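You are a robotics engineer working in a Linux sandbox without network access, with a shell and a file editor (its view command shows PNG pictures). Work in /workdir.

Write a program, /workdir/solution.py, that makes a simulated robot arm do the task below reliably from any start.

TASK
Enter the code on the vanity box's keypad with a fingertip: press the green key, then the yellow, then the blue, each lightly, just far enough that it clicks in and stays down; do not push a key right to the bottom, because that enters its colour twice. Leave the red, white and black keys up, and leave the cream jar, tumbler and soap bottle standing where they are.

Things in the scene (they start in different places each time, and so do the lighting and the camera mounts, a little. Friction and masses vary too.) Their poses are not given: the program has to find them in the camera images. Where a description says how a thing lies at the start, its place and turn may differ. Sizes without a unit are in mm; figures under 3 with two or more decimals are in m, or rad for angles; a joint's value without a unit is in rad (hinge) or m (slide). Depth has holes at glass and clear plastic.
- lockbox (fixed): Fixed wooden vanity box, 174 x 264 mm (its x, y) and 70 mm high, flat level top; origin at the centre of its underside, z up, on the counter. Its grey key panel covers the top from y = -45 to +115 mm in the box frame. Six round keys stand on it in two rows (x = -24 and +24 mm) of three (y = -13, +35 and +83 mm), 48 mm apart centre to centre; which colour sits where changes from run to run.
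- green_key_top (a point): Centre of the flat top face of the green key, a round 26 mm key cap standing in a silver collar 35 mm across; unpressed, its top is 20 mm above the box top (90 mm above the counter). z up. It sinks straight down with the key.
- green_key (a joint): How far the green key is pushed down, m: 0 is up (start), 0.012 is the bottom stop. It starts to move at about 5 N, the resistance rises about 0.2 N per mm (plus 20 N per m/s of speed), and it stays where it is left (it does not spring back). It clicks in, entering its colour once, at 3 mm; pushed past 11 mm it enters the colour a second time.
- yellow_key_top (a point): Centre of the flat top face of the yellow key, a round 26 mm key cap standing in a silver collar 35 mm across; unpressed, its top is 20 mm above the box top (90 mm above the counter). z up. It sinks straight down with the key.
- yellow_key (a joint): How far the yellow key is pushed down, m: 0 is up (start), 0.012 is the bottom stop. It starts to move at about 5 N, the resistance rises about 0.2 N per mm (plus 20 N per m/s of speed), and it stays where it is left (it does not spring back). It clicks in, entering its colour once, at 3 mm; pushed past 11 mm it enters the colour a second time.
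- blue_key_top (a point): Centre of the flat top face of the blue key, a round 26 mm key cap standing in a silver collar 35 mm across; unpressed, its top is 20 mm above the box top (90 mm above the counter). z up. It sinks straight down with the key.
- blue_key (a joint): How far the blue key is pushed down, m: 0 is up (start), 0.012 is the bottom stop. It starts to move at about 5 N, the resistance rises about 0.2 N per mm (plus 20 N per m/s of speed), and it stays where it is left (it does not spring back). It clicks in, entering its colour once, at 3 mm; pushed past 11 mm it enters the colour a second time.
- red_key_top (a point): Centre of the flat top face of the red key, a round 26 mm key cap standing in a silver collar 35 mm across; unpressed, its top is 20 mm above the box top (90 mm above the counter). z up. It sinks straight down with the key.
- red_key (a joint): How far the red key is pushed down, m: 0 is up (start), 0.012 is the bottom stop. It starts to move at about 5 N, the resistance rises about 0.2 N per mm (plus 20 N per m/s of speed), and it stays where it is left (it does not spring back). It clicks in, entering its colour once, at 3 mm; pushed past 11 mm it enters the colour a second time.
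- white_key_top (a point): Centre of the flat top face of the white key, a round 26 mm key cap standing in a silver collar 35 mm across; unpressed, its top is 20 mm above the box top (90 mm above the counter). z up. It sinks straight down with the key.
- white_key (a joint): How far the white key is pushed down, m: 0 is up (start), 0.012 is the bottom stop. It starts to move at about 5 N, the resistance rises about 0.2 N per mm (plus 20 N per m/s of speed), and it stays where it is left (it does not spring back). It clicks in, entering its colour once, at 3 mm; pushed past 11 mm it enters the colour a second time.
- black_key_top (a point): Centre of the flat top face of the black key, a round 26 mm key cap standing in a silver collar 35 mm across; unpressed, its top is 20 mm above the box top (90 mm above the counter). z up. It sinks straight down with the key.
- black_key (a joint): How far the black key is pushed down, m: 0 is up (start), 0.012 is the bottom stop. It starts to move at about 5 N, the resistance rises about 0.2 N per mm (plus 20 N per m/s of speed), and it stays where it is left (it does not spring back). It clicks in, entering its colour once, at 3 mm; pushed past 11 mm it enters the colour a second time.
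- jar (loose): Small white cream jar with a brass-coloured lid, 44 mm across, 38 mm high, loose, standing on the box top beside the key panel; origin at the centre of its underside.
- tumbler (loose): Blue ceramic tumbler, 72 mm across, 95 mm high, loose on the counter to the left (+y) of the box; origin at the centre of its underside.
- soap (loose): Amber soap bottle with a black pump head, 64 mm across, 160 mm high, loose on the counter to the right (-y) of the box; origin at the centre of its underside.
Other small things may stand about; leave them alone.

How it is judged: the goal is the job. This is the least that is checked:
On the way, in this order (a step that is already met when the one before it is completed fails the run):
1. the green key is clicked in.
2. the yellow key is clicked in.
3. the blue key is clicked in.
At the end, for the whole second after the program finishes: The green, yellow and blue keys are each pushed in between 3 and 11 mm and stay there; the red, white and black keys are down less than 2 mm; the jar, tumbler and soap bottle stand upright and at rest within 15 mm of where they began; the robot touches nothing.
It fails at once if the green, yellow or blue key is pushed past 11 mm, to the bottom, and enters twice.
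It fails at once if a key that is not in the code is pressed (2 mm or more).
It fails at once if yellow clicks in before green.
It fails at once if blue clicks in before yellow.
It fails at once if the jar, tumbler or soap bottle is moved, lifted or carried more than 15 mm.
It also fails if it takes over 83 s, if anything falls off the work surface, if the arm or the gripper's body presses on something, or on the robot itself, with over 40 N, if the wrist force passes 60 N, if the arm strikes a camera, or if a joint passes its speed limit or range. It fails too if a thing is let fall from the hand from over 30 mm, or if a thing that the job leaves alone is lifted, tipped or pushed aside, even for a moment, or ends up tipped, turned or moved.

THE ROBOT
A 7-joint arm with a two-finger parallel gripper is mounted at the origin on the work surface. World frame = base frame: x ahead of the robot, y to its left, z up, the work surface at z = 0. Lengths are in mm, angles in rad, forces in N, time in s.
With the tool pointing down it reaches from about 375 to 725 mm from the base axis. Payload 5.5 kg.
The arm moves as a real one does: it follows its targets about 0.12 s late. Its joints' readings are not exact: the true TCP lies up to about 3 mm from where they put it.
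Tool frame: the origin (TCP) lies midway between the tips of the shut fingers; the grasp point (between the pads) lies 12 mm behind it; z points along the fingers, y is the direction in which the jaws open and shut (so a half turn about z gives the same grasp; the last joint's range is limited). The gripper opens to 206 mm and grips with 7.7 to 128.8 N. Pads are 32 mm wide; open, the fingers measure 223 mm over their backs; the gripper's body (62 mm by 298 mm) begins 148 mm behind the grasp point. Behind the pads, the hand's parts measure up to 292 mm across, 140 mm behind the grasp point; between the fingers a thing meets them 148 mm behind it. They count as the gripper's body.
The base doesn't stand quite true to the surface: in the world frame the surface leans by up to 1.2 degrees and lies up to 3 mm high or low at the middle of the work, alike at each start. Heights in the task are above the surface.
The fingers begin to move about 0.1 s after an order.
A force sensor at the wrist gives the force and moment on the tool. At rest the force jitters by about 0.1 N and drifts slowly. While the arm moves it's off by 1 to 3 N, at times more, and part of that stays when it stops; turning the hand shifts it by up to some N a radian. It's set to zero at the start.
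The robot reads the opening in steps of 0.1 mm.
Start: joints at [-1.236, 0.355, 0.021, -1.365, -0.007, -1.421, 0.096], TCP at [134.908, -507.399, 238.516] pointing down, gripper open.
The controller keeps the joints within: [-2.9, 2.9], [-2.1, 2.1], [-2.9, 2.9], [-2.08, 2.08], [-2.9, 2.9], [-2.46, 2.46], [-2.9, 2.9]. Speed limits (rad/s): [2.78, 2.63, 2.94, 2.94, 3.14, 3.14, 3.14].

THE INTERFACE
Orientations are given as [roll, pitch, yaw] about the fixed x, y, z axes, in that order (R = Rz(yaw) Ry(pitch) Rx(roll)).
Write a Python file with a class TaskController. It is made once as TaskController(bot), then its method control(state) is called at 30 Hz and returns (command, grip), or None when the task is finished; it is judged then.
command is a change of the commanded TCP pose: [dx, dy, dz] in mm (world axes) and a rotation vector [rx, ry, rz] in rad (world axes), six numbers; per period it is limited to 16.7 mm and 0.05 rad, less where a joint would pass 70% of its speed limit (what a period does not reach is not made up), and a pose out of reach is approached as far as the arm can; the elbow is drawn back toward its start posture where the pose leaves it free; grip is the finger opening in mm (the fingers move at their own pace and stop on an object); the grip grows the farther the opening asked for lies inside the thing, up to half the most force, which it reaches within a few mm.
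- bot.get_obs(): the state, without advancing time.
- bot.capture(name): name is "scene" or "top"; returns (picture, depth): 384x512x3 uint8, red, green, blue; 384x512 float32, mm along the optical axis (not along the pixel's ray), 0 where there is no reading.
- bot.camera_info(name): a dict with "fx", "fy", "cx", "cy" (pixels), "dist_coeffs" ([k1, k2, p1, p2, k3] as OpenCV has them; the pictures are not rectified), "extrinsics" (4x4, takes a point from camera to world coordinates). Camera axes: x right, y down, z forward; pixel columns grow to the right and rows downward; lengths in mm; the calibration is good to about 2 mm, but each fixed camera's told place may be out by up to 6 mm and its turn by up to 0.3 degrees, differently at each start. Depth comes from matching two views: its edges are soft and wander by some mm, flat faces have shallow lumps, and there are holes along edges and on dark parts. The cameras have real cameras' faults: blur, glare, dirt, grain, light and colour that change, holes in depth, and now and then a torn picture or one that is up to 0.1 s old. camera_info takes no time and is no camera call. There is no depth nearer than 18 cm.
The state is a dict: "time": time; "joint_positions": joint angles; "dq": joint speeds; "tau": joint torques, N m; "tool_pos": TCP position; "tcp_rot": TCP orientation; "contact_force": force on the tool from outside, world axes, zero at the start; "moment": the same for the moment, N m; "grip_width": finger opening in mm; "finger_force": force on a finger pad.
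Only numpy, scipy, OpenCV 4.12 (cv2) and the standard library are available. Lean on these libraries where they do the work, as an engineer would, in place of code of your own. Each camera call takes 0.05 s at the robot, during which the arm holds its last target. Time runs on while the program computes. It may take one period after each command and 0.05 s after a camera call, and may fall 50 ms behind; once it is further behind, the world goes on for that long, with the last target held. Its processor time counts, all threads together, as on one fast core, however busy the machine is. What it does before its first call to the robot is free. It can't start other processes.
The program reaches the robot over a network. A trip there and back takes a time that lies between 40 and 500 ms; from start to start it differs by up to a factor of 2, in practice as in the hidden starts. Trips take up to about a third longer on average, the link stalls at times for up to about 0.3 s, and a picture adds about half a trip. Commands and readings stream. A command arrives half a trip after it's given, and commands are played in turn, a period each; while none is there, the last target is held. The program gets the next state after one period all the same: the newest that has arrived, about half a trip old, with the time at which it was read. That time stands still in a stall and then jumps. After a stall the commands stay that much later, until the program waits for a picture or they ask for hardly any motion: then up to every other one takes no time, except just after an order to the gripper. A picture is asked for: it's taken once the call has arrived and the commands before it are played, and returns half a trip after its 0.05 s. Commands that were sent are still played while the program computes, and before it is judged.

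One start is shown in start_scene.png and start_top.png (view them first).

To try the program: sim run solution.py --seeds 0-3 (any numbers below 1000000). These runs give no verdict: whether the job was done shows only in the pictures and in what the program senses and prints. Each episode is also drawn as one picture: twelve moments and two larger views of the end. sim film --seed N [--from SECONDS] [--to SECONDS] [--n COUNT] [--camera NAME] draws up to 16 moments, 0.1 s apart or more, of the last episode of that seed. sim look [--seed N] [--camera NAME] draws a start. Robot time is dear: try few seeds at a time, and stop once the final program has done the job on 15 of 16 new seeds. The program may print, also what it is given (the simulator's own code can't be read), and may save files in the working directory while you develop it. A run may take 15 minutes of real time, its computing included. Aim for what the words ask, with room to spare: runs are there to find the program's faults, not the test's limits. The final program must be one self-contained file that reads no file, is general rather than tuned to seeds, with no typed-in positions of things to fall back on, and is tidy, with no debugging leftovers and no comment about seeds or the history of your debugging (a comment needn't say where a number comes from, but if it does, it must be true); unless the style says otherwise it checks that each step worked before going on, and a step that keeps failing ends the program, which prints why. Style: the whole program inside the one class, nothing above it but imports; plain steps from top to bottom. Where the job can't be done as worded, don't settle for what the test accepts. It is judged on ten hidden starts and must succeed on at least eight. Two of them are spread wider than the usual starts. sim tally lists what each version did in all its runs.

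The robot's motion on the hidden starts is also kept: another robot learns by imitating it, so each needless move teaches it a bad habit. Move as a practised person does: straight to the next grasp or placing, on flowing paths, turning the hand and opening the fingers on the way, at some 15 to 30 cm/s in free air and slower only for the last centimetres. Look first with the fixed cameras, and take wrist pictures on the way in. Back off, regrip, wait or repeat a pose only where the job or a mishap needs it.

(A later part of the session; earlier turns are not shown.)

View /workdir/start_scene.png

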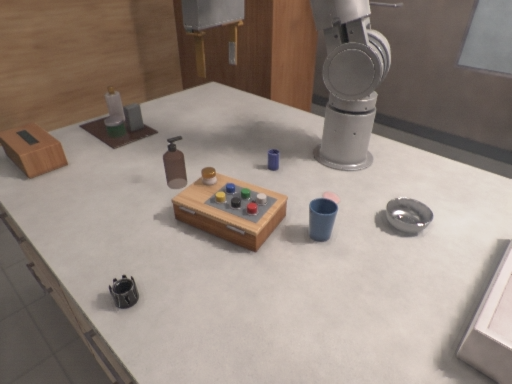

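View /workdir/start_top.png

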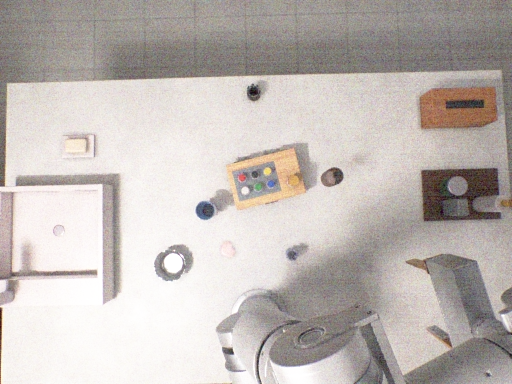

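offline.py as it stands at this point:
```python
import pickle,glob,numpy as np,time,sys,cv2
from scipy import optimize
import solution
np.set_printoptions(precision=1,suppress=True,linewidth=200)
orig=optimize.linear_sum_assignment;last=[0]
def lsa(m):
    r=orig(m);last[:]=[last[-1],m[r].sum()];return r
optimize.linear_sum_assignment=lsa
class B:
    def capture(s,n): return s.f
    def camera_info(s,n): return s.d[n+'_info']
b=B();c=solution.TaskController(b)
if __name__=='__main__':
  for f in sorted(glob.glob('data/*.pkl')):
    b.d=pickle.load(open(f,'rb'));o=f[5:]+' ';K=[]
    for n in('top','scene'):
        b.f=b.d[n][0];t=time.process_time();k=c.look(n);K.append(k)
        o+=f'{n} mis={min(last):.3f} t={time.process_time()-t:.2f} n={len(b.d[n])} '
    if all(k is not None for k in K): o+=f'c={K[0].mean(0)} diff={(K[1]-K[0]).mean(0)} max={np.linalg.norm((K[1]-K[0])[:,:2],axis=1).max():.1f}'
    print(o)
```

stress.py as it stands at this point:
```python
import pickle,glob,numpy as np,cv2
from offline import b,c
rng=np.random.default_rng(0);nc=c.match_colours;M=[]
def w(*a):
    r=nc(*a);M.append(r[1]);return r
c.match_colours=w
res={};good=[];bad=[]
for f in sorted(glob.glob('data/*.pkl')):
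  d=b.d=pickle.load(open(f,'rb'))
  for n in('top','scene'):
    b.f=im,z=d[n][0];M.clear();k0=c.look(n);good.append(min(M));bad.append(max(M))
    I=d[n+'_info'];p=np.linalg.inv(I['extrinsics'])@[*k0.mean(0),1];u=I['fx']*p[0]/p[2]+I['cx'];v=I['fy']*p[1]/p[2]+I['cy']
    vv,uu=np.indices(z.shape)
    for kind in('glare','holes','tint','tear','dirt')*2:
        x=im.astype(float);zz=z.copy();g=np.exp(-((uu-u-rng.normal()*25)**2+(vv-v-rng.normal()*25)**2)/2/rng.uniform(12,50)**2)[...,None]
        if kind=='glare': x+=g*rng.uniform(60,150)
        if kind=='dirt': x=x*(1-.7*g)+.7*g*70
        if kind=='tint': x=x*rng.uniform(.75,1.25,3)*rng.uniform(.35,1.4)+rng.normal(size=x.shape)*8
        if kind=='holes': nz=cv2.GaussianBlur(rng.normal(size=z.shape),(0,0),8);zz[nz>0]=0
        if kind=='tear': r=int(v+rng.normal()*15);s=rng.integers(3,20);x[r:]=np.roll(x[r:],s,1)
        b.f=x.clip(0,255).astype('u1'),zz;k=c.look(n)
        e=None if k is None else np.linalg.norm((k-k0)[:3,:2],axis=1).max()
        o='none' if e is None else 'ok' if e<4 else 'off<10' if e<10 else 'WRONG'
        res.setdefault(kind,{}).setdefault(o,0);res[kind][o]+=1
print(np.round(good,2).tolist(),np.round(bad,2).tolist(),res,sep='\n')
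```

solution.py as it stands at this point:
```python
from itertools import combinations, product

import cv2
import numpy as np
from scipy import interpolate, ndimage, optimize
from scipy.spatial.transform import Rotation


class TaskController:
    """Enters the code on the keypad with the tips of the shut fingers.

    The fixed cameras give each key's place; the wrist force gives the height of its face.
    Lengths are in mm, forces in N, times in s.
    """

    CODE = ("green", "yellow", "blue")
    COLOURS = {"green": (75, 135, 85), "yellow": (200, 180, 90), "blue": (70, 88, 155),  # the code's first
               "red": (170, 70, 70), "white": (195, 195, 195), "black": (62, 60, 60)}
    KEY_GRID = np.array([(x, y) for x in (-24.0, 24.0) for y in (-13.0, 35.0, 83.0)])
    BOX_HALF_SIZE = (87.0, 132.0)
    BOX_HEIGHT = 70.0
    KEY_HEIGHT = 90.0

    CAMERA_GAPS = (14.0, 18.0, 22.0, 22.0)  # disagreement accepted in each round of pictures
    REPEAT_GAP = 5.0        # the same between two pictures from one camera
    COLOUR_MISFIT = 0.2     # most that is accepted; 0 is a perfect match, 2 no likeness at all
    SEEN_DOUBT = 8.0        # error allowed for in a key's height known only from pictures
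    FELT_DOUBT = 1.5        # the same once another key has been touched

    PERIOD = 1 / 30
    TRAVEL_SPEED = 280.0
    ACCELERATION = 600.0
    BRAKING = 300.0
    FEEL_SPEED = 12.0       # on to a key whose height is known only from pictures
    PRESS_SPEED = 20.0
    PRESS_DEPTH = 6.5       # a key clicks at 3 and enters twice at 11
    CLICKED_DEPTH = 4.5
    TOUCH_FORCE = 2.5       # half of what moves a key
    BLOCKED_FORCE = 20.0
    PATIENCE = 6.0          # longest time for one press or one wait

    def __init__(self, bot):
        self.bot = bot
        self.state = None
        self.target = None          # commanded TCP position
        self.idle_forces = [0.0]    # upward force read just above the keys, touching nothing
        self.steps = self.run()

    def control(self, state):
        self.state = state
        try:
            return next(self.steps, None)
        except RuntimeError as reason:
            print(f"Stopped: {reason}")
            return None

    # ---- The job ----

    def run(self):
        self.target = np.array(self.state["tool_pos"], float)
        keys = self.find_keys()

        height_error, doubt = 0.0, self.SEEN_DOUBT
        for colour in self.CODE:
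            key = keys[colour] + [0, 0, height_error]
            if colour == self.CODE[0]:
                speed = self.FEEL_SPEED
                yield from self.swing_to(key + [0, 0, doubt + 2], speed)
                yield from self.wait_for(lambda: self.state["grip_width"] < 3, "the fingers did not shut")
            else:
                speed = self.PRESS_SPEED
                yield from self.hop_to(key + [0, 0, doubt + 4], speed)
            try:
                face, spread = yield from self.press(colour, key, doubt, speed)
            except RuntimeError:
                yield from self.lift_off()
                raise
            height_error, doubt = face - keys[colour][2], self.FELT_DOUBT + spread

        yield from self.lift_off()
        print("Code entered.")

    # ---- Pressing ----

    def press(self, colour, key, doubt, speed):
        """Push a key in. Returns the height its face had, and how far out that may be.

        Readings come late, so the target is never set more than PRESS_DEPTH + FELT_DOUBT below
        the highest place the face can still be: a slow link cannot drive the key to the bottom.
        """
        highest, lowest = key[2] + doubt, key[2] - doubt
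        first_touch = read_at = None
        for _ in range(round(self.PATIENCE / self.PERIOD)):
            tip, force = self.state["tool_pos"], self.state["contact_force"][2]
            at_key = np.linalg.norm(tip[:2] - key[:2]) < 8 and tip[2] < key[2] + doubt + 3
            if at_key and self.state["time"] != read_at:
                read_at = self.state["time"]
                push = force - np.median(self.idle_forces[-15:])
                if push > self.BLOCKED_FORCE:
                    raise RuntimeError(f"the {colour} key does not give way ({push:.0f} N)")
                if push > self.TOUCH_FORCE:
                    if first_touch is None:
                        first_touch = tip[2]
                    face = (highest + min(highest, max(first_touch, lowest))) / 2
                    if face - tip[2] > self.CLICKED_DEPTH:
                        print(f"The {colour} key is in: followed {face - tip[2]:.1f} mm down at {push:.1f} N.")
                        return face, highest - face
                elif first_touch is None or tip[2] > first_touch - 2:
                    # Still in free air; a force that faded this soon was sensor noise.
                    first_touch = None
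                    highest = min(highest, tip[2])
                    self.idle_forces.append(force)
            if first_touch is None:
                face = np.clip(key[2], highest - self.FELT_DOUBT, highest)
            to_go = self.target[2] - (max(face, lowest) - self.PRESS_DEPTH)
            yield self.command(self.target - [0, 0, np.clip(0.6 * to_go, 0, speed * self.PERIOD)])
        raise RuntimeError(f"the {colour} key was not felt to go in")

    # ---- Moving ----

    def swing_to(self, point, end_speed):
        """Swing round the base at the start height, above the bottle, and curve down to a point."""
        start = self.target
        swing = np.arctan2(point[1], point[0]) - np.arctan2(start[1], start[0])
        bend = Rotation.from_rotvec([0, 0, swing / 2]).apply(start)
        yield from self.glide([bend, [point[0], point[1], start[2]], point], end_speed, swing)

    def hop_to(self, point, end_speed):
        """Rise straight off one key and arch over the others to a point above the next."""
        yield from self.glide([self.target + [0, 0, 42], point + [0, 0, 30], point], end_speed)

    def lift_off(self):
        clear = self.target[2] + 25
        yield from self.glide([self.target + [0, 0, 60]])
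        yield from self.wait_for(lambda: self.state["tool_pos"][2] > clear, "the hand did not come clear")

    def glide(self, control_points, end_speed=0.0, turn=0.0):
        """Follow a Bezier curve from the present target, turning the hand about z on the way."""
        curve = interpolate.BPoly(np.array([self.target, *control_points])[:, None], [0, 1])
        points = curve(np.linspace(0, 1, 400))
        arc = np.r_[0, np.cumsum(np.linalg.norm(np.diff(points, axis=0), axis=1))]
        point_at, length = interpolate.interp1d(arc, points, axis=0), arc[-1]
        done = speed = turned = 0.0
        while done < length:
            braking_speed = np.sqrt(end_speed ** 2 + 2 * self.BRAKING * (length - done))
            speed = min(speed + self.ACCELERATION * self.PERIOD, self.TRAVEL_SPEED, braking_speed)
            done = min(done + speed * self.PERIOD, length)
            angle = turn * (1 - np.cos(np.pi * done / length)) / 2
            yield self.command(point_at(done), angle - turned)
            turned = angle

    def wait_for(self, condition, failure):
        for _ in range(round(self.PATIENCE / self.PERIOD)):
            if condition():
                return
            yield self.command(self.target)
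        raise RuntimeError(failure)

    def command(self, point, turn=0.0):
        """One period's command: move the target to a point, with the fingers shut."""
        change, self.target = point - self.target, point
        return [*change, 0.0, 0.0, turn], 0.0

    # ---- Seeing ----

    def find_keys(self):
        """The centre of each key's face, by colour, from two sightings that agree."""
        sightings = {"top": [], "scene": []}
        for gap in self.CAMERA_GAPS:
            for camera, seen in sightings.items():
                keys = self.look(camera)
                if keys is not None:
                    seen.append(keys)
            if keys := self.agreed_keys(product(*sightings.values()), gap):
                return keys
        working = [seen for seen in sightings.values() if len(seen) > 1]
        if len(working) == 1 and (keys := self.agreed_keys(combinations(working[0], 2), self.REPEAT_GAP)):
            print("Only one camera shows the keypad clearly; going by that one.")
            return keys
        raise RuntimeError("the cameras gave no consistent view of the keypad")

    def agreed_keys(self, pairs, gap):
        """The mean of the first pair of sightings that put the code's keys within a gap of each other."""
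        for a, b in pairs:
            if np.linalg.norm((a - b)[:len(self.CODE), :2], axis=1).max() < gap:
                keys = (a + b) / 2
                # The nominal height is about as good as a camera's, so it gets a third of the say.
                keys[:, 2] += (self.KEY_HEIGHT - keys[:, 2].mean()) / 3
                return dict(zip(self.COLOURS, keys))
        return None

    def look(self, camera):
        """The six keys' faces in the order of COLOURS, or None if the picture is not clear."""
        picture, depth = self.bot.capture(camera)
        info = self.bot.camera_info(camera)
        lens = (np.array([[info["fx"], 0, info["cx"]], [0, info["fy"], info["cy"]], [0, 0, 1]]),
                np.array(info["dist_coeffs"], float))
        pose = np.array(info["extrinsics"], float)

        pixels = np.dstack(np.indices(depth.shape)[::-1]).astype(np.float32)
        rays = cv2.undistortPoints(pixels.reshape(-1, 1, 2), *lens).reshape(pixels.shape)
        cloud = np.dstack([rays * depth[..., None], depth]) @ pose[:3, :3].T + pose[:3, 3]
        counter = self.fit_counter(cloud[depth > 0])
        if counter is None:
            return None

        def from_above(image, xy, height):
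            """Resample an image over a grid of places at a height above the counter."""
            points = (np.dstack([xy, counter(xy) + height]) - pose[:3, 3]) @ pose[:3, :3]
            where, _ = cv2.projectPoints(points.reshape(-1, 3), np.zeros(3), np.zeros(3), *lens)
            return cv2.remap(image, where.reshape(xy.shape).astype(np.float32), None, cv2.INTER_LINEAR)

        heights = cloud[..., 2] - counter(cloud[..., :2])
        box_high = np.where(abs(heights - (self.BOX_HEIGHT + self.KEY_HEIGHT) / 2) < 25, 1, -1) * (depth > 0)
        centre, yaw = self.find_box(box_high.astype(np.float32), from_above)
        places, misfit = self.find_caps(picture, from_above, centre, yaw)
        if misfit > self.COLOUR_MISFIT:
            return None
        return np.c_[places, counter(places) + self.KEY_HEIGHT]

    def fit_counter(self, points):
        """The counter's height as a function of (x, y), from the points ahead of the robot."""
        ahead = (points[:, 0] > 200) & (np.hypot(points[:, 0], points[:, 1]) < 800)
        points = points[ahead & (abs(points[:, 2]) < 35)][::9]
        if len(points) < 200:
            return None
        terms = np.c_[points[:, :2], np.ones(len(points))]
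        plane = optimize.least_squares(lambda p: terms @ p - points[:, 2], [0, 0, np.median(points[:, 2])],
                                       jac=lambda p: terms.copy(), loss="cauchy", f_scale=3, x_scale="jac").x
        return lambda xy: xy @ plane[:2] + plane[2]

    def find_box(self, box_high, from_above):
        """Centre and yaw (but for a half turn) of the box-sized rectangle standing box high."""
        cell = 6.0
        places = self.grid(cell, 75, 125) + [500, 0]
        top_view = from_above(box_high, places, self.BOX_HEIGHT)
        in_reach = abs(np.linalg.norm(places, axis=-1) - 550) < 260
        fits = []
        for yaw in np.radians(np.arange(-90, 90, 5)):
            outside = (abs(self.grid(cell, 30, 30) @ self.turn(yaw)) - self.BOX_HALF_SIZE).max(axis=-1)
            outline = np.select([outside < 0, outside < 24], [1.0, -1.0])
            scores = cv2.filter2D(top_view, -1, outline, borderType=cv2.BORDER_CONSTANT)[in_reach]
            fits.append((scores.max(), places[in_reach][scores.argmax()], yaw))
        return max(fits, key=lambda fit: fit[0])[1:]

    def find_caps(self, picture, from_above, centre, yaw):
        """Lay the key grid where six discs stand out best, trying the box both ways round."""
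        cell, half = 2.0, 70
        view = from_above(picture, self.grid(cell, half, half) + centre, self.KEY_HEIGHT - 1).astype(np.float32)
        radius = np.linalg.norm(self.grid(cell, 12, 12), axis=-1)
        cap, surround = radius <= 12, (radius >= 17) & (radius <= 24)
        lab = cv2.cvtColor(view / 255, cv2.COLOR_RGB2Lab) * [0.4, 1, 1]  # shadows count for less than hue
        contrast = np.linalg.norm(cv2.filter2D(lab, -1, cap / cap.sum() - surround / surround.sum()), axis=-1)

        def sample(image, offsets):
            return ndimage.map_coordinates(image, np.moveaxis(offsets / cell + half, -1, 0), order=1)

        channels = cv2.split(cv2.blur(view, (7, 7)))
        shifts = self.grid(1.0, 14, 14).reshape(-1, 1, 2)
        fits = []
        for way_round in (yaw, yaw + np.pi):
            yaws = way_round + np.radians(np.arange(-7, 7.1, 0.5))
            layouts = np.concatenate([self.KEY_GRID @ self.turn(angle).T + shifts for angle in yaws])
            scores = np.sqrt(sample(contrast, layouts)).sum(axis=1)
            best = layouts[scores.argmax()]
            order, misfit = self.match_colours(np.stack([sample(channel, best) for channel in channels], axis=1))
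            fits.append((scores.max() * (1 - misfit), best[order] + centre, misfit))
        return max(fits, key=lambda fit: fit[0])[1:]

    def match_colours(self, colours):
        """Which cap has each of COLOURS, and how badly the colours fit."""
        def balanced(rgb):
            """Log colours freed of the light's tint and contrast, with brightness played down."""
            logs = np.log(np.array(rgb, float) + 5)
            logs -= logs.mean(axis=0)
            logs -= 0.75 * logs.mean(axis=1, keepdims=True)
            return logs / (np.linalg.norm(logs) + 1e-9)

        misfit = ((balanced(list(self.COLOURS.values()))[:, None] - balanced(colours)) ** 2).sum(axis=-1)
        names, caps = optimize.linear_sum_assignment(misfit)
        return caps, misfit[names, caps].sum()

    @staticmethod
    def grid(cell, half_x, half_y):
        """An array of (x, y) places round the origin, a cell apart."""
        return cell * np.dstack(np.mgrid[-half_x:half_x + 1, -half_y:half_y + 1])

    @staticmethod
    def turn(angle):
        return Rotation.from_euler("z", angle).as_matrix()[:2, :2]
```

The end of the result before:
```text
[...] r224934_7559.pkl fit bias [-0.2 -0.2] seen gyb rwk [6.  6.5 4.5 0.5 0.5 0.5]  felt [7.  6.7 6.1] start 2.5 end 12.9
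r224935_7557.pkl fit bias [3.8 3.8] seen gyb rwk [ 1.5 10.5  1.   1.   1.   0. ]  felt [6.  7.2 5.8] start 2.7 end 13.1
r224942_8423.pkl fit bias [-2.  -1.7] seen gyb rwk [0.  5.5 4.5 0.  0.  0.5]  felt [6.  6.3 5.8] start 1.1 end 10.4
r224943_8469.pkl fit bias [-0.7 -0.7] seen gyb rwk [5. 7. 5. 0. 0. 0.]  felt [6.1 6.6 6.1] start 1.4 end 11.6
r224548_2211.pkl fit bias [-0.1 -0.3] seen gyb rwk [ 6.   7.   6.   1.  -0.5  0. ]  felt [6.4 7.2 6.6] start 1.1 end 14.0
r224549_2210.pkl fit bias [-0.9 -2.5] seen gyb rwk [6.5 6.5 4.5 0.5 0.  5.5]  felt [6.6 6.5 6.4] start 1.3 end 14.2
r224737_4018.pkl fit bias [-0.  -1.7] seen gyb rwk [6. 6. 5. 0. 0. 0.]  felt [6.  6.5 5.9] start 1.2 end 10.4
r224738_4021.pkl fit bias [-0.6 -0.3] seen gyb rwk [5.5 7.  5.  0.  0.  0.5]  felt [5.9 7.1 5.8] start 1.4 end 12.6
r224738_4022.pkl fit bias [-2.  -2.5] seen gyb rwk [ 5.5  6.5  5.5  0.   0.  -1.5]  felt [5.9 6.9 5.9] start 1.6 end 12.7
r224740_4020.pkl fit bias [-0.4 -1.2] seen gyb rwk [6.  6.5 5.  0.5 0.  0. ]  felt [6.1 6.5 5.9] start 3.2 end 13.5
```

```bash
cd /workdir; cat > ov.py <<'E'
import pickle,sys,numpy as np,cv2
from offline import b,c
T=[]
for f in sys.argv[1:]:
  d=b.d=pickle.load(open(f,'rb'))
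  for n in('top','scene'):
    I=d[n+'_info'];E=I['extrinsics'];K=np.array([[I['fx'],0,I['cx']],[0,I['fy'],I['cy']],[0,0,1]])
    for fr in (d[n]*2)[:2]:
        b.f=fr;k=c.look(n);print(n,k.mean(0).round(1))
        g=np.dstack([c.grid(.4,220,220),np.zeros((441,441))])+k.mean(0)
        w=cv2.projectPoints(((g-E[:3,3])@E[:3,:3]).reshape(-1,3),np.zeros(3),np.zeros(3),K,I['dist_coeffs'])[0].reshape(441,441,2).astype('f4')
        V=cv2.remap(fr[0][...,::-1].copy(),w,None,cv2.INTER_CUBIC)
        for p in k: cv2.circle(V,[int(x) for x in((p-k.mean(0))[1::-1]/.4+220)],32,(255,0,255),1)
        T.append(V)
cv2.imwrite('v.png',np.vstack([np.hstack(T[i:i+4]) for i in range(0,len(T),4)]))
E
python ov.py data/r224935_7557.pkl data/r224942_8423.pkl data/r224934_7559.pkl
```

View /workdir/v.png

```text
top [527.4  23.8  91.3]
top [527.4  23.8  91.3]
scene [540.9  35.7  87.7]
scene [540.6  34.7  87.7]
top [555.6  96.6  87.9]
top [555.6  96.6  87.9]
scene [562.4  96.7  87.2]
scene [562.4  96.7  87.2]
top [565.8 -28.   89.6]
top [565.8 -28.   89.6]
scene [564.4 -43.8  86.1]
scene [564.4 -43.8  86.3]
```

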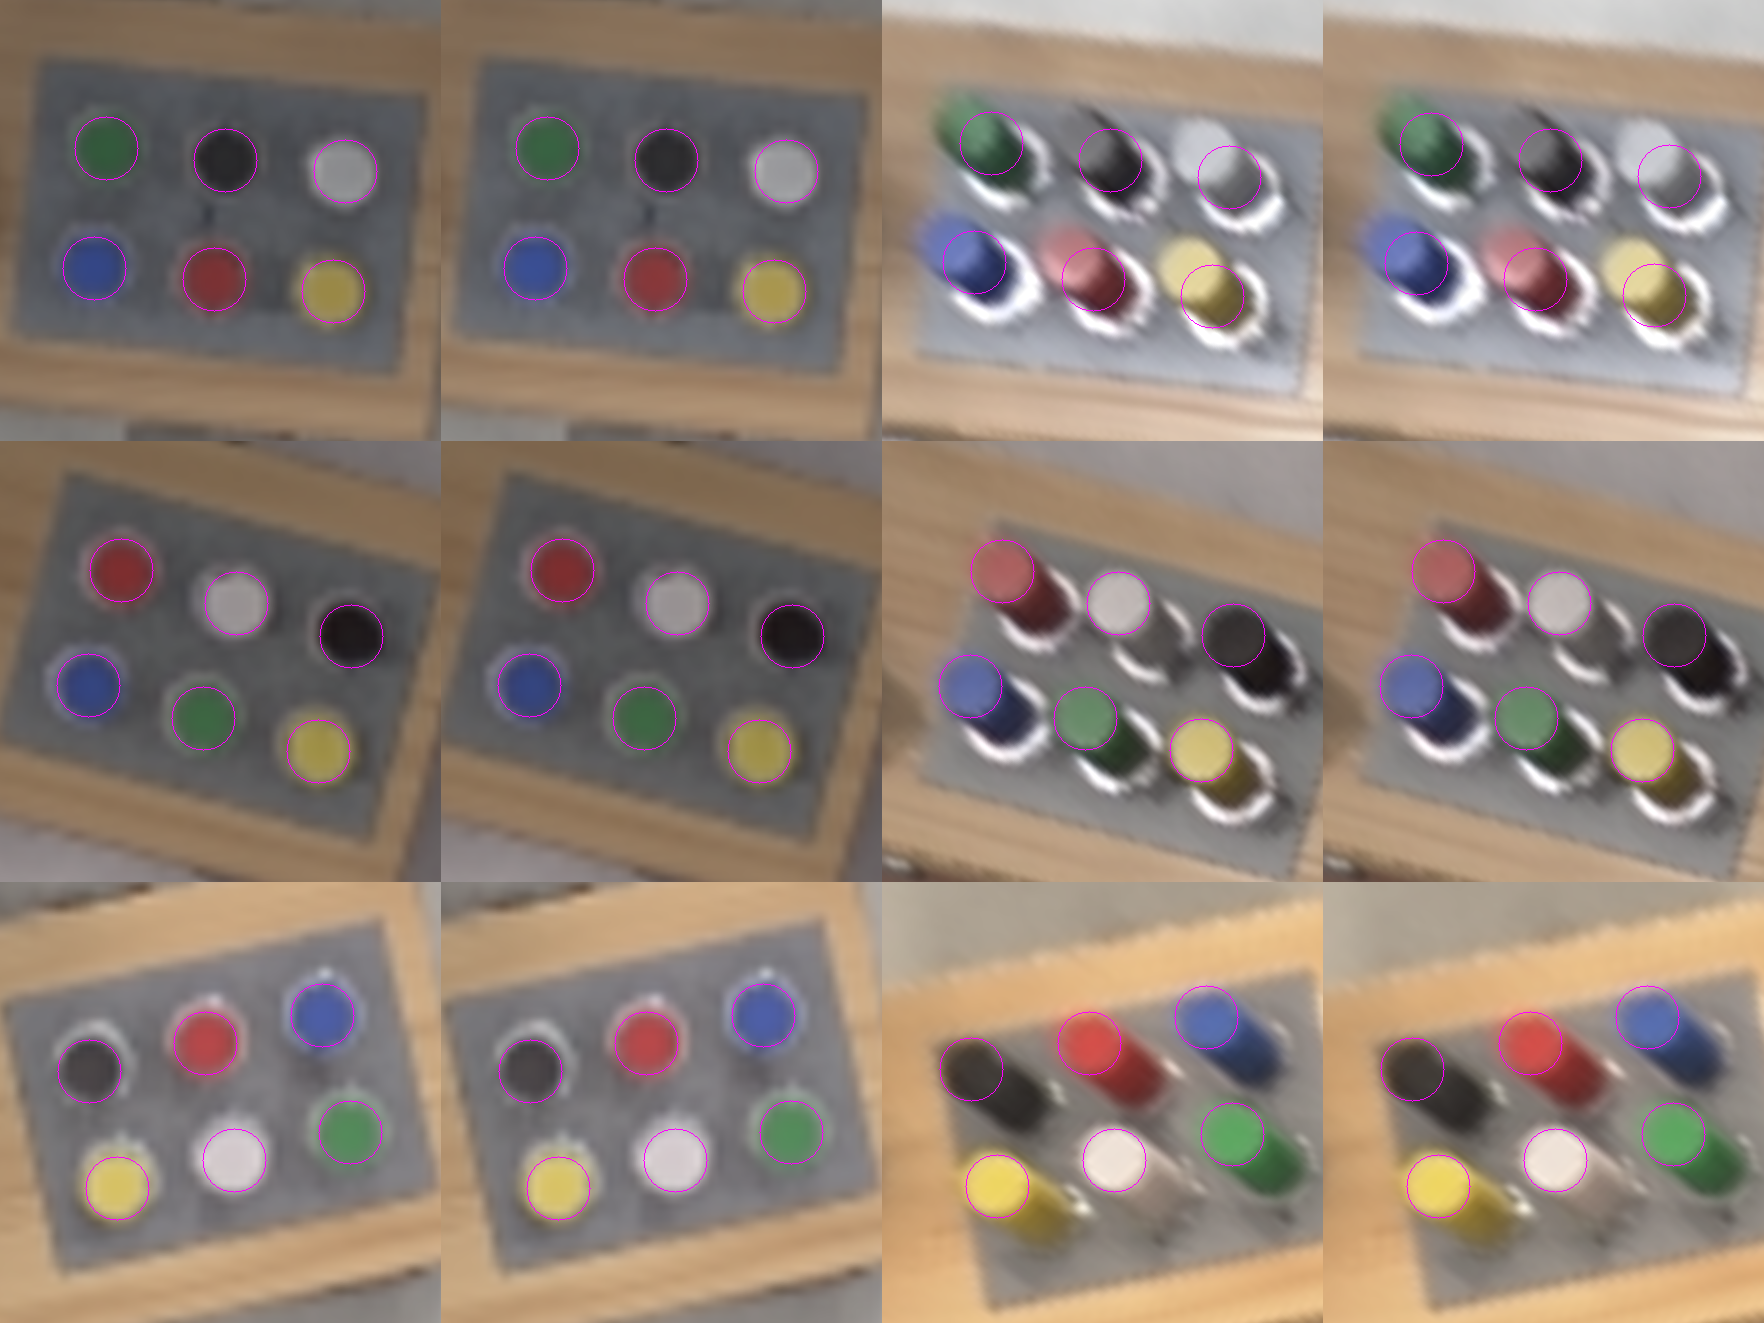

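```bash
cd /workdir; cp solution.py v3.py; python - <<'E'
s=open('solution.py').read()
def rep(a,b):
    global s
    assert s.count(a)==1,a
    s=s.replace(a,b)
rep("self.find_caps(picture, from_above, centre, yaw)","self.find_caps(picture, from_above, centre, yaw, pose[:3, 3])")
rep("def find_caps(self, picture, from_above, centre, yaw):","def find_caps(self, picture, from_above, centre, yaw, eye):")
rep("Lay the key grid where six discs stand out best","Lay the key grid where six caps stand out best")
a=s.index("        view = from_above(picture");b=s.index("        def sample(")
s=s[:a]+'''        view = from_above(picture, self.grid(cell, half, half) + centre, self.KEY_HEIGHT).astype(np.float32)
        lab = cv2.cvtColor(view / 255, cv2.COLOR_RGB2Lab) * [0.4, 1, 1]  # shadows count for less than hue

        # Seen at a slant, a cap is its face with its side trailing toward the camera.
        trail = np.linspace(0, self.CAP_SIDE, 9)[:, None] * (eye[:2] - centre) / (eye[2] - self.KEY_HEIGHT)
        radius = np.linalg.norm(self.grid(cell, 25, 25)[:, :, None] - trail, axis=-1).min(axis=-1)
        cap, surround = radius <= 12, (radius >= 15) & (radius <= 21)
        contrast = np.linalg.norm(cv2.filter2D(lab, -1, cap / cap.sum() - surround / surround.sum()), axis=-1)

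'''+s[b:]
rep("    KEY_HEIGHT = 90.0\n","    KEY_HEIGHT = 90.0\n    CAP_SIDE = 16.0         # about how much of a key shows above its collar\n")
rep("(14.0, 18.0, 22.0, 22.0)","(18.0, 22.0, 26.0, 26.0)")
rep("PRESS_DEPTH = 6.5","PRESS_DEPTH = 7.0");rep("CLICKED_DEPTH = 4.5","CLICKED_DEPTH = 5.0")
open('solution.py','w').write(s)
E
mv prev/* data/; cat > cmp.py <<'E'
import pickle,glob,numpy as np,v3
from offline import b,c,last
o=v3.TaskController(b)
for f in sorted(glob.glob('data/*.pkl')):
    d=b.d=pickle.load(open(f,'rb'));s=f[5:17];K=[]
    for n in('top','scene'):
        b.f=d[n][0];k0=o.look(n);k=c.look(n);K.append(k);s+=f'  {n} {(k-k0).mean(0)[:2]} max {np.linalg.norm(k-k0,axis=1).max():.1f} mis {min(last):.2f}'
    print(s,' gap %.1f'%np.linalg.norm((K[0]-K[1])[:3,:2],axis=1).max())
E
python cmp.py; python stress.py | tail -1; python mock.py
```

```text
d00_884.pkl  top [ 0. -1.] max 1.0 mis 0.00  scene [-2.8 -3.2] max 4.6 mis 0.06  gap 10.0
d01_883.pkl  top [1.3 1.1] max 2.1 mis 0.01  scene [-2. -2.] max 2.8 mis 0.00  gap 10.5
d02_888.pkl  top [ 0.9 -1. ] max 2.7 mis 0.04  scene [-1.8 -3. ] max 5.2 mis 0.03  gap 6.0
d03_882.pkl  top [ 0.8 -0.8] max 1.6 mis 0.04  scene [-2.8 -3.2] max 4.5 mis 0.01  gap 9.0
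r224548_2211  top [1.3 1.1] max 2.1 mis 0.01  scene [-1.6 -1.1] max 2.9 mis 0.00  gap 10.8
r224549_2210  top [ 0.8 -0.8] max 1.6 mis 0.04  scene [-2.8 -3.2] max 4.5 mis 0.01  gap 9.0
r224737_4018  top [ 1. -1.] max 1.4 mis 0.01  scene [-2.7 -4.1] max 5.2 mis 0.02  gap 5.3
r224738_4021  top [1. 1.] max 1.4 mis 0.01  scene [-2. -2.] max 2.8 mis 0.02  gap 5.8
r224738_4022  top [1. 1.] max 1.4 mis 0.01  scene [-2.1 -3.1] max 4.9 mis 0.00  gap 12.1
r224740_4020  top [ 0.8 -0.8] max 1.6 mis 0.10  scene [-3. -4.] max 5.0 mis 0.08  gap 6.8
r224933_7555  top [0.4 1. ] max 1.9 mis 0.01  scene [-2.7 -2. ] max 3.8 mis 0.01  gap 8.5
r224933_7558  top [1.3 1. ] max 2.1 mis 0.01  scene [-2. -2.] max 2.8 mis 0.01  gap 14.6
r224934_7559  top [ 1.3 -0.9] max 2.0 mis 0.00  scene [-2. -3.] max 3.6 mis 0.02  gap 18.9
r224935_7557  top [ 1.3 -1. ] max 2.1 mis 0.01  scene [-11.5 -12.8] max 19.3 mis 0.08  gap 1.2
r224942_8423  top [1.4 1.2] max 2.7 mis 0.03  scene [-4. -4.] max 5.7 mis 0.07  gap 5.6
r224943_8469  top [1. 0.] max 1.0 mis 0.01  scene [-2. -2.] max 2.8 mis 0.01  gap 13.8
{'glare': {'ok': 59, 'none': 5}, 'holes': {'ok': 58, 'none': 4, 'WRONG': 2}, 'tint': {'ok': 63, 'none': 1}, 'tear': {'none': 19, 'WRONG': 22, 'ok': 18, 'off<10': 5}, 'dirt': {'ok': 63, 'none': 1}}
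[5.1 5.3 4.7 1.  8.5] [ 6.77  6.68  6.67  1.   11.08] [ 8.   8.3  8.2  1.  15.3]
```

```bash
cd /workdir; python - <<'E'
s=open('solution.py').read()
def rep(a,b):
    global s
    assert s.count(a)==1,a
    s=s.replace(a,b)
rep("CAP_SIDE = 16.0         # about how much of a key shows above its collar","CAP_SIDE = 12.0         # how much of a key's side is matched along with its face")
rep("cap, surround = radius <= 12, (radius >= 15) & (radius <= 21)","core, cap, surround = radius <= 7, radius <= 12, (radius >= 15) & (radius <= 21)")
rep("        channels = cv2.split(cv2.blur(view, (7, 7)))\n","")
rep("surround / surround.sum()), axis=-1)\n","surround / surround.sum()), axis=-1)\n        channels = cv2.split(cv2.filter2D(view, -1, core / core.sum()))\n")
open('solution.py','w').write(s)
E
python cmp.py; python stress.py | tail -3; cat solution.py
```

```text
d00_884.pkl  top [ 0. -1.] max 1.0 mis 0.00  scene [-0.8 -1.2] max 1.8 mis 0.02  gap 8.5
d01_883.pkl  top [1. 1.] max 1.4 mis 0.02  scene [-2. -2.] max 2.8 mis 0.01  gap 10.3
d02_888.pkl  top [ 0.9 -1. ] max 2.7 mis 0.04  scene [0. 0.] max 0.0 mis 0.04  gap 10.4
d03_882.pkl  top [ 0.8 -0.8] max 1.6 mis 0.04  scene [-1.2 -1.8] max 2.5 mis 0.00  gap 7.4
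r224548_2211  top [1. 1.] max 1.4 mis 0.02  scene [-1.3 -1.1] max 2.1 mis 0.01  gap 10.3
r224549_2210  top [ 0.8 -0.8] max 1.6 mis 0.04  scene [-1.2 -0.8] max 1.8 mis 0.00  gap 7.6
r224737_4018  top [ 0.3 -1.1] max 1.5 mis 0.01  scene [-1.7 -2.1] max 3.1 mis 0.01  gap 7.3
r224738_4021  top [0.7 0. ] max 1.2 mis 0.01  scene [-0.7 -1. ] max 1.7 mis 0.02  gap 4.1
r224738_4022  top [0.7 1. ] max 1.6 mis 0.01  scene [-1.4 -1. ] max 2.7 mis 0.00  gap 10.5
r224740_4020  top [ 0.8 -0.8] max 1.6 mis 0.10  scene [-2. -2.] max 2.8 mis 0.02  gap 5.8
r224933_7555  top [0. 1.] max 1.0 mis 0.01  scene [-0.7 -1. ] max 1.6 mis 0.01  gap 9.2
r224933_7558  top [0.6 0.9] max 2.0 mis 0.01  scene [-0.4 -1.1] max 1.9 mis 0.01  gap 12.0
r224934_7559  top [ 0.6 -0.9] max 1.9 mis 0.00  scene [-1. -1.] max 1.4 mis 0.00  gap 16.3
r224935_7557  top [ 0.6 -1.1] max 2.1 mis 0.01  scene [-8.8 -9.8] max 15.7 mis 0.04  gap 6.5
r224942_8423  top [0.7 1.1] max 1.7 mis 0.03  scene [-2. -2.] max 2.8 mis 0.07  gap 5.0
r224943_8469  top [1. 0.] max 1.0 mis 0.01  scene [-0.3 -2. ] max 2.4 mis 0.01  gap 12.9
[0.0, 0.02, 0.02, 0.01, 0.04, 0.04, 0.04, 0.0, 0.02, 0.01, 0.04, 0.0, 0.01, 0.01, 0.01, 0.02, 0.01, 0.0, 0.1, 0.02, 0.01, 0.01, 0.01, 0.01, 0.0, 0.0, 0.01, 0.04, 0.03, 0.07, 0.01, 0.01]
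[0.4, 0.39, 0.45, 0.49, 0.55, 0.55, 0.32, 0.25, 0.45, 0.48, 0.32, 0.28, 0.22, 0.17, 0.31, 0.1, 0.17, 0.08, 0.31, 0.25, 0.33, 0.22, 0.28, 0.14, 0.47, 0.43, 0.22, 0.14, 0.16, 0.08, 0.31, 0.2]
{'glare': {'ok': 61, 'none': 3}, 'holes': {'ok': 58, 'none': 4, 'WRONG': 2}, 'tint': {'ok': 63, 'none': 1}, 'tear': {'none': 19, 'WRONG': 19, 'ok': 20, 'off<10': 6}, 'dirt': {'ok': 64}}
from itertools import combinations, product

import cv2
import numpy as np
from scipy import interpolate, ndimage, optimize
from scipy.spatial.transform import Rotation


class TaskController:
    """Enters the code on the keypad with the tips of the shut fingers.

    The fixed cameras give each key's place; the wrist force gives the height of its face.
    Lengths are in mm, forces in N, times in s.
    """

    CODE = ("green", "yellow", "blue")
    COLOURS = {"green": (75, 135, 85), "yellow": (200, 180, 90), "blue": (70, 88, 155),  # the code's first
               "red": (170, 70, 70), "white": (195, 195, 195), "black": (62, 60, 60)}
    KEY_GRID = np.array([(x, y) for x in (-24.0, 24.0) for y in (-13.0, 35.0, 83.0)])
    BOX_HALF_SIZE = (87.0, 132.0)
    BOX_HEIGHT = 70.0
    KEY_HEIGHT = 90.0
    CAP_SIDE = 12.0         # how much of a key's side is matched along with its face

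    CAMERA_GAPS = (18.0, 22.0, 26.0, 26.0)  # disagreement accepted in each round of pictures
    REPEAT_GAP = 5.0        # the same between two pictures from one camera
    COLOUR_MISFIT = 0.2     # most that is accepted; 0 is a perfect match, 2 no likeness at all
    SEEN_DOUBT = 8.0        # error allowed for in a key's height known only from pictures
    FELT_DOUBT = 1.5        # the same once another key has been touched

    PERIOD = 1 / 30
    TRAVEL_SPEED = 280.0
    ACCELERATION = 600.0
    BRAKING = 300.0
    FEEL_SPEED = 12.0       # on to a key whose height is known only from pictures
    PRESS_SPEED = 20.0
    PRESS_DEPTH = 7.0       # a key clicks at 3 and enters twice at 11
    CLICKED_DEPTH = 5.0
    TOUCH_FORCE = 2.5       # half of what moves a key
    BLOCKED_FORCE = 20.0
    PATIENCE = 6.0          # longest time for one press or one wait

    def __init__(self, bot):
        self.bot = bot
        self.state = None
        self.target = None          # commanded TCP position
        self.idle_forces = [0.0]    # upward force read just above the keys, touching nothing
        self.steps = self.run()

    def control(self, state):
        self.state = state
        try:
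            return next(self.steps, None)
        except RuntimeError as reason:
            print(f"Stopped: {reason}")
            return None

    # ---- The job ----

    def run(self):
        self.target = np.array(self.state["tool_pos"], float)
        keys = self.find_keys()

        height_error, doubt = 0.0, self.SEEN_DOUBT
        for colour in self.CODE:
            key = keys[colour] + [0, 0, height_error]
            if colour == self.CODE[0]:
                speed = self.FEEL_SPEED
                yield from self.swing_to(key + [0, 0, doubt + 2], speed)
                yield from self.wait_for(lambda: self.state["grip_width"] < 3, "the fingers did not shut")
            else:
                speed = self.PRESS_SPEED
                yield from self.hop_to(key + [0, 0, doubt + 4], speed)
            try:
                face, spread = yield from self.press(colour, key, doubt, speed)
            except RuntimeError:
                yield from self.lift_off()
                raise
            height_error, doubt = face - keys[colour][2], self.FELT_DOUBT + spread

        yield from self.lift_off()
        print("Code entered.")

    # ---- Pressing ----

    def press(self, colour, key, doubt, speed):
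        """Push a key in. Returns the height its face had, and how far out that may be.

        Readings come late, so the target is never set more than PRESS_DEPTH + FELT_DOUBT below
        the highest place the face can still be: a slow link cannot drive the key to the bottom.
        """
        highest, lowest = key[2] + doubt, key[2] - doubt
        first_touch = read_at = None
        for _ in range(round(self.PATIENCE / self.PERIOD)):
            tip, force = self.state["tool_pos"], self.state["contact_force"][2]
            at_key = np.linalg.norm(tip[:2] - key[:2]) < 8 and tip[2] < key[2] + doubt + 3
            if at_key and self.state["time"] != read_at:
                read_at = self.state["time"]
                push = force - np.median(self.idle_forces[-15:])
                if push > self.BLOCKED_FORCE:
                    raise RuntimeError(f"the {colour} key does not give way ({push:.0f} N)")
                if push > self.TOUCH_FORCE:
                    if first_touch is None:
                        first_touch = tip[2]
                    face = (highest + min(highest, max(first_touch, lowest))) / 2
                    if face - tip[2] > self.CLICKED_DEPTH:
                        print(f"The {colour} key is in: followed {face - tip[2]:.1f} mm down at {push:.1f} N.")
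                        return face, highest - face
                elif first_touch is None or tip[2] > first_touch - 2:
                    # Still in free air; a force that faded this soon was sensor noise.
                    first_touch = None
                    highest = min(highest, tip[2])
                    self.idle_forces.append(force)
            if first_touch is None:
                face = np.clip(key[2], highest - self.FELT_DOUBT, highest)
            to_go = self.target[2] - (max(face, lowest) - self.PRESS_DEPTH)
            yield self.command(self.target - [0, 0, np.clip(0.6 * to_go, 0, speed * self.PERIOD)])
        raise RuntimeError(f"the {colour} key was not felt to go in")

    # ---- Moving ----

    def swing_to(self, point, end_speed):
        """Swing round the base at the start height, above the bottle, and curve down to a point."""
        start = self.target
        swing = np.arctan2(point[1], point[0]) - np.arctan2(start[1], start[0])
        bend = Rotation.from_rotvec([0, 0, swing / 2]).apply(start)
        yield from self.glide([bend, [point[0], point[1], start[2]], point], end_speed, swing)

    def hop_to(self, point, end_speed):
        """Rise straight off one key and arch over the others to a point above the next."""
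        yield from self.glide([self.target + [0, 0, 42], point + [0, 0, 30], point], end_speed)

    def lift_off(self):
        clear = self.target[2] + 25
        yield from self.glide([self.target + [0, 0, 60]])
        yield from self.wait_for(lambda: self.state["tool_pos"][2] > clear, "the hand did not come clear")

    def glide(self, control_points, end_speed=0.0, turn=0.0):
        """Follow a Bezier curve from the present target, turning the hand about z on the way."""
        curve = interpolate.BPoly(np.array([self.target, *control_points])[:, None], [0, 1])
        points = curve(np.linspace(0, 1, 400))
        arc = np.r_[0, np.cumsum(np.linalg.norm(np.diff(points, axis=0), axis=1))]
        point_at, length = interpolate.interp1d(arc, points, axis=0), arc[-1]
        done = speed = turned = 0.0
        while done < length:
            braking_speed = np.sqrt(end_speed ** 2 + 2 * self.BRAKING * (length - done))
            speed = min(speed + self.ACCELERATION * self.PERIOD, self.TRAVEL_SPEED, braking_speed)
            done = min(done + speed * self.PERIOD, length)
            angle = turn * (1 - np.cos(np.pi * done / length)) / 2
            yield self.command(point_at(done), angle - turned)
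            turned = angle

    def wait_for(self, condition, failure):
        for _ in range(round(self.PATIENCE / self.PERIOD)):
            if condition():
                return
            yield self.command(self.target)
        raise RuntimeError(failure)

    def command(self, point, turn=0.0):
        """One period's command: move the target to a point, with the fingers shut."""
        change, self.target = point - self.target, point
        return [*change, 0.0, 0.0, turn], 0.0

    # ---- Seeing ----

    def find_keys(self):
        """The centre of each key's face, by colour, from two sightings that agree."""
        sightings = {"top": [], "scene": []}
        for gap in self.CAMERA_GAPS:
            for camera, seen in sightings.items():
                keys = self.look(camera)
                if keys is not None:
                    seen.append(keys)
            if keys := self.agreed_keys(product(*sightings.values()), gap):
                return keys
        working = [seen for seen in sightings.values() if len(seen) > 1]
        if len(working) == 1 and (keys := self.agreed_keys(combinations(working[0], 2), self.REPEAT_GAP)):
            print("Only one camera shows the keypad clearly; going by that one.")
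            return keys
        raise RuntimeError("the cameras gave no consistent view of the keypad")

    def agreed_keys(self, pairs, gap):
        """The mean of the first pair of sightings that put the code's keys within a gap of each other."""
        for a, b in pairs:
            if np.linalg.norm((a - b)[:len(self.CODE), :2], axis=1).max() < gap:
                keys = (a + b) / 2
                # The nominal height is about as good as a camera's, so it gets a third of the say.
                keys[:, 2] += (self.KEY_HEIGHT - keys[:, 2].mean()) / 3
                return dict(zip(self.COLOURS, keys))
        return None

    def look(self, camera):
        """The six keys' faces in the order of COLOURS, or None if the picture is not clear."""
        picture, depth = self.bot.capture(camera)
        info = self.bot.camera_info(camera)
        lens = (np.array([[info["fx"], 0, info["cx"]], [0, info["fy"], info["cy"]], [0, 0, 1]]),
                np.array(info["dist_coeffs"], float))
        pose = np.array(info["extrinsics"], float)

        pixels = np.dstack(np.indices(depth.shape)[::-1]).astype(np.float32)
        rays = cv2.undistortPoints(pixels.reshape(-1, 1, 2), *lens).reshape(pixels.shape)
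        cloud = np.dstack([rays * depth[..., None], depth]) @ pose[:3, :3].T + pose[:3, 3]
        counter = self.fit_counter(cloud[depth > 0])
        if counter is None:
            return None

        def from_above(image, xy, height):
            """Resample an image over a grid of places at a height above the counter."""
            points = (np.dstack([xy, counter(xy) + height]) - pose[:3, 3]) @ pose[:3, :3]
            where, _ = cv2.projectPoints(points.reshape(-1, 3), np.zeros(3), np.zeros(3), *lens)
            return cv2.remap(image, where.reshape(xy.shape).astype(np.float32), None, cv2.INTER_LINEAR)

        heights = cloud[..., 2] - counter(cloud[..., :2])
        box_high = np.where(abs(heights - (self.BOX_HEIGHT + self.KEY_HEIGHT) / 2) < 25, 1, -1) * (depth > 0)
        centre, yaw = self.find_box(box_high.astype(np.float32), from_above)
        places, misfit = self.find_caps(picture, from_above, centre, yaw, pose[:3, 3])
        if misfit > self.COLOUR_MISFIT:
            return None
        return np.c_[places, counter(places) + self.KEY_HEIGHT]

    def fit_counter(self, points):
        """The counter's height as a function of (x, y), from the points ahead of the robot."""
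        ahead = (points[:, 0] > 200) & (np.hypot(points[:, 0], points[:, 1]) < 800)
        points = points[ahead & (abs(points[:, 2]) < 35)][::9]
        if len(points) < 200:
            return None
        terms = np.c_[points[:, :2], np.ones(len(points))]
        plane = optimize.least_squares(lambda p: terms @ p - points[:, 2], [0, 0, np.median(points[:, 2])],
                                       jac=lambda p: terms.copy(), loss="cauchy", f_scale=3, x_scale="jac").x
        return lambda xy: xy @ plane[:2] + plane[2]

    def find_box(self, box_high, from_above):
        """Centre and yaw (but for a half turn) of the box-sized rectangle standing box high."""
        cell = 6.0
        places = self.grid(cell, 75, 125) + [500, 0]
        top_view = from_above(box_high, places, self.BOX_HEIGHT)
        in_reach = abs(np.linalg.norm(places, axis=-1) - 550) < 260
        fits = []
        for yaw in np.radians(np.arange(-90, 90, 5)):
            outside = (abs(self.grid(cell, 30, 30) @ self.turn(yaw)) - self.BOX_HALF_SIZE).max(axis=-1)
            outline = np.select([outside < 0, outside < 24], [1.0, -1.0])
            scores = cv2.filter2D(top_view, -1, outline, borderType=cv2.BORDER_CONSTANT)[in_reach]
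            fits.append((scores.max(), places[in_reach][scores.argmax()], yaw))
        return max(fits, key=lambda fit: fit[0])[1:]

    def find_caps(self, picture, from_above, centre, yaw, eye):
        """Lay the key grid where six caps stand out best, trying the box both ways round."""
        cell, half = 2.0, 70
        view = from_above(picture, self.grid(cell, half, half) + centre, self.KEY_HEIGHT).astype(np.float32)
        lab = cv2.cvtColor(view / 255, cv2.COLOR_RGB2Lab) * [0.4, 1, 1]  # shadows count for less than hue

        # Seen at a slant, a cap is its face with its side trailing toward the camera.
        trail = np.linspace(0, self.CAP_SIDE, 9)[:, None] * (eye[:2] - centre) / (eye[2] - self.KEY_HEIGHT)
        radius = np.linalg.norm(self.grid(cell, 25, 25)[:, :, None] - trail, axis=-1).min(axis=-1)
        core, cap, surround = radius <= 7, radius <= 12, (radius >= 15) & (radius <= 21)
        contrast = np.linalg.norm(cv2.filter2D(lab, -1, cap / cap.sum() - surround / surround.sum()), axis=-1)
        channels = cv2.split(cv2.filter2D(view, -1, core / core.sum()))

        def sample(image, offsets):
            return ndimage.map_coordinates(image, np.moveaxis(offsets / cell + half, -1, 0), order=1)

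        shifts = self.grid(1.0, 14, 14).reshape(-1, 1, 2)
        fits = []
        for way_round in (yaw, yaw + np.pi):
            yaws = way_round + np.radians(np.arange(-7, 7.1, 0.5))
            layouts = np.concatenate([self.KEY_GRID @ self.turn(angle).T + shifts for angle in yaws])
            scores = np.sqrt(sample(contrast, layouts)).sum(axis=1)
            best = layouts[scores.argmax()]
            order, misfit = self.match_colours(np.stack([sample(channel, best) for channel in channels], axis=1))
            fits.append((scores.max() * (1 - misfit), best[order] + centre, misfit))
        return max(fits, key=lambda fit: fit[0])[1:]

    def match_colours(self, colours):
        """Which cap has each of COLOURS, and how badly the colours fit."""
        def balanced(rgb):
            """Log colours freed of the light's tint and contrast, with brightness played down."""
            logs = np.log(np.array(rgb, float) + 5)
            logs -= logs.mean(axis=0)
            logs -= 0.75 * logs.mean(axis=1, keepdims=True)
            return logs / (np.linalg.norm(logs) + 1e-9)

        misfit = ((balanced(list(self.COLOURS.values()))[:, None] - balanced(colours)) ** 2).sum(axis=-1)
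        names, caps = optimize.linear_sum_assignment(misfit)
        return caps, misfit[names, caps].sum()

    @staticmethod
    def grid(cell, half_x, half_y):
        """An array of (x, y) places round the origin, a cell apart."""
        return cell * np.dstack(np.mgrid[-half_x:half_x + 1, -half_y:half_y + 1])

    @staticmethod
    def turn(angle):
        return Rotation.from_euler("z", angle).as_matrix()[:2, :2]
```

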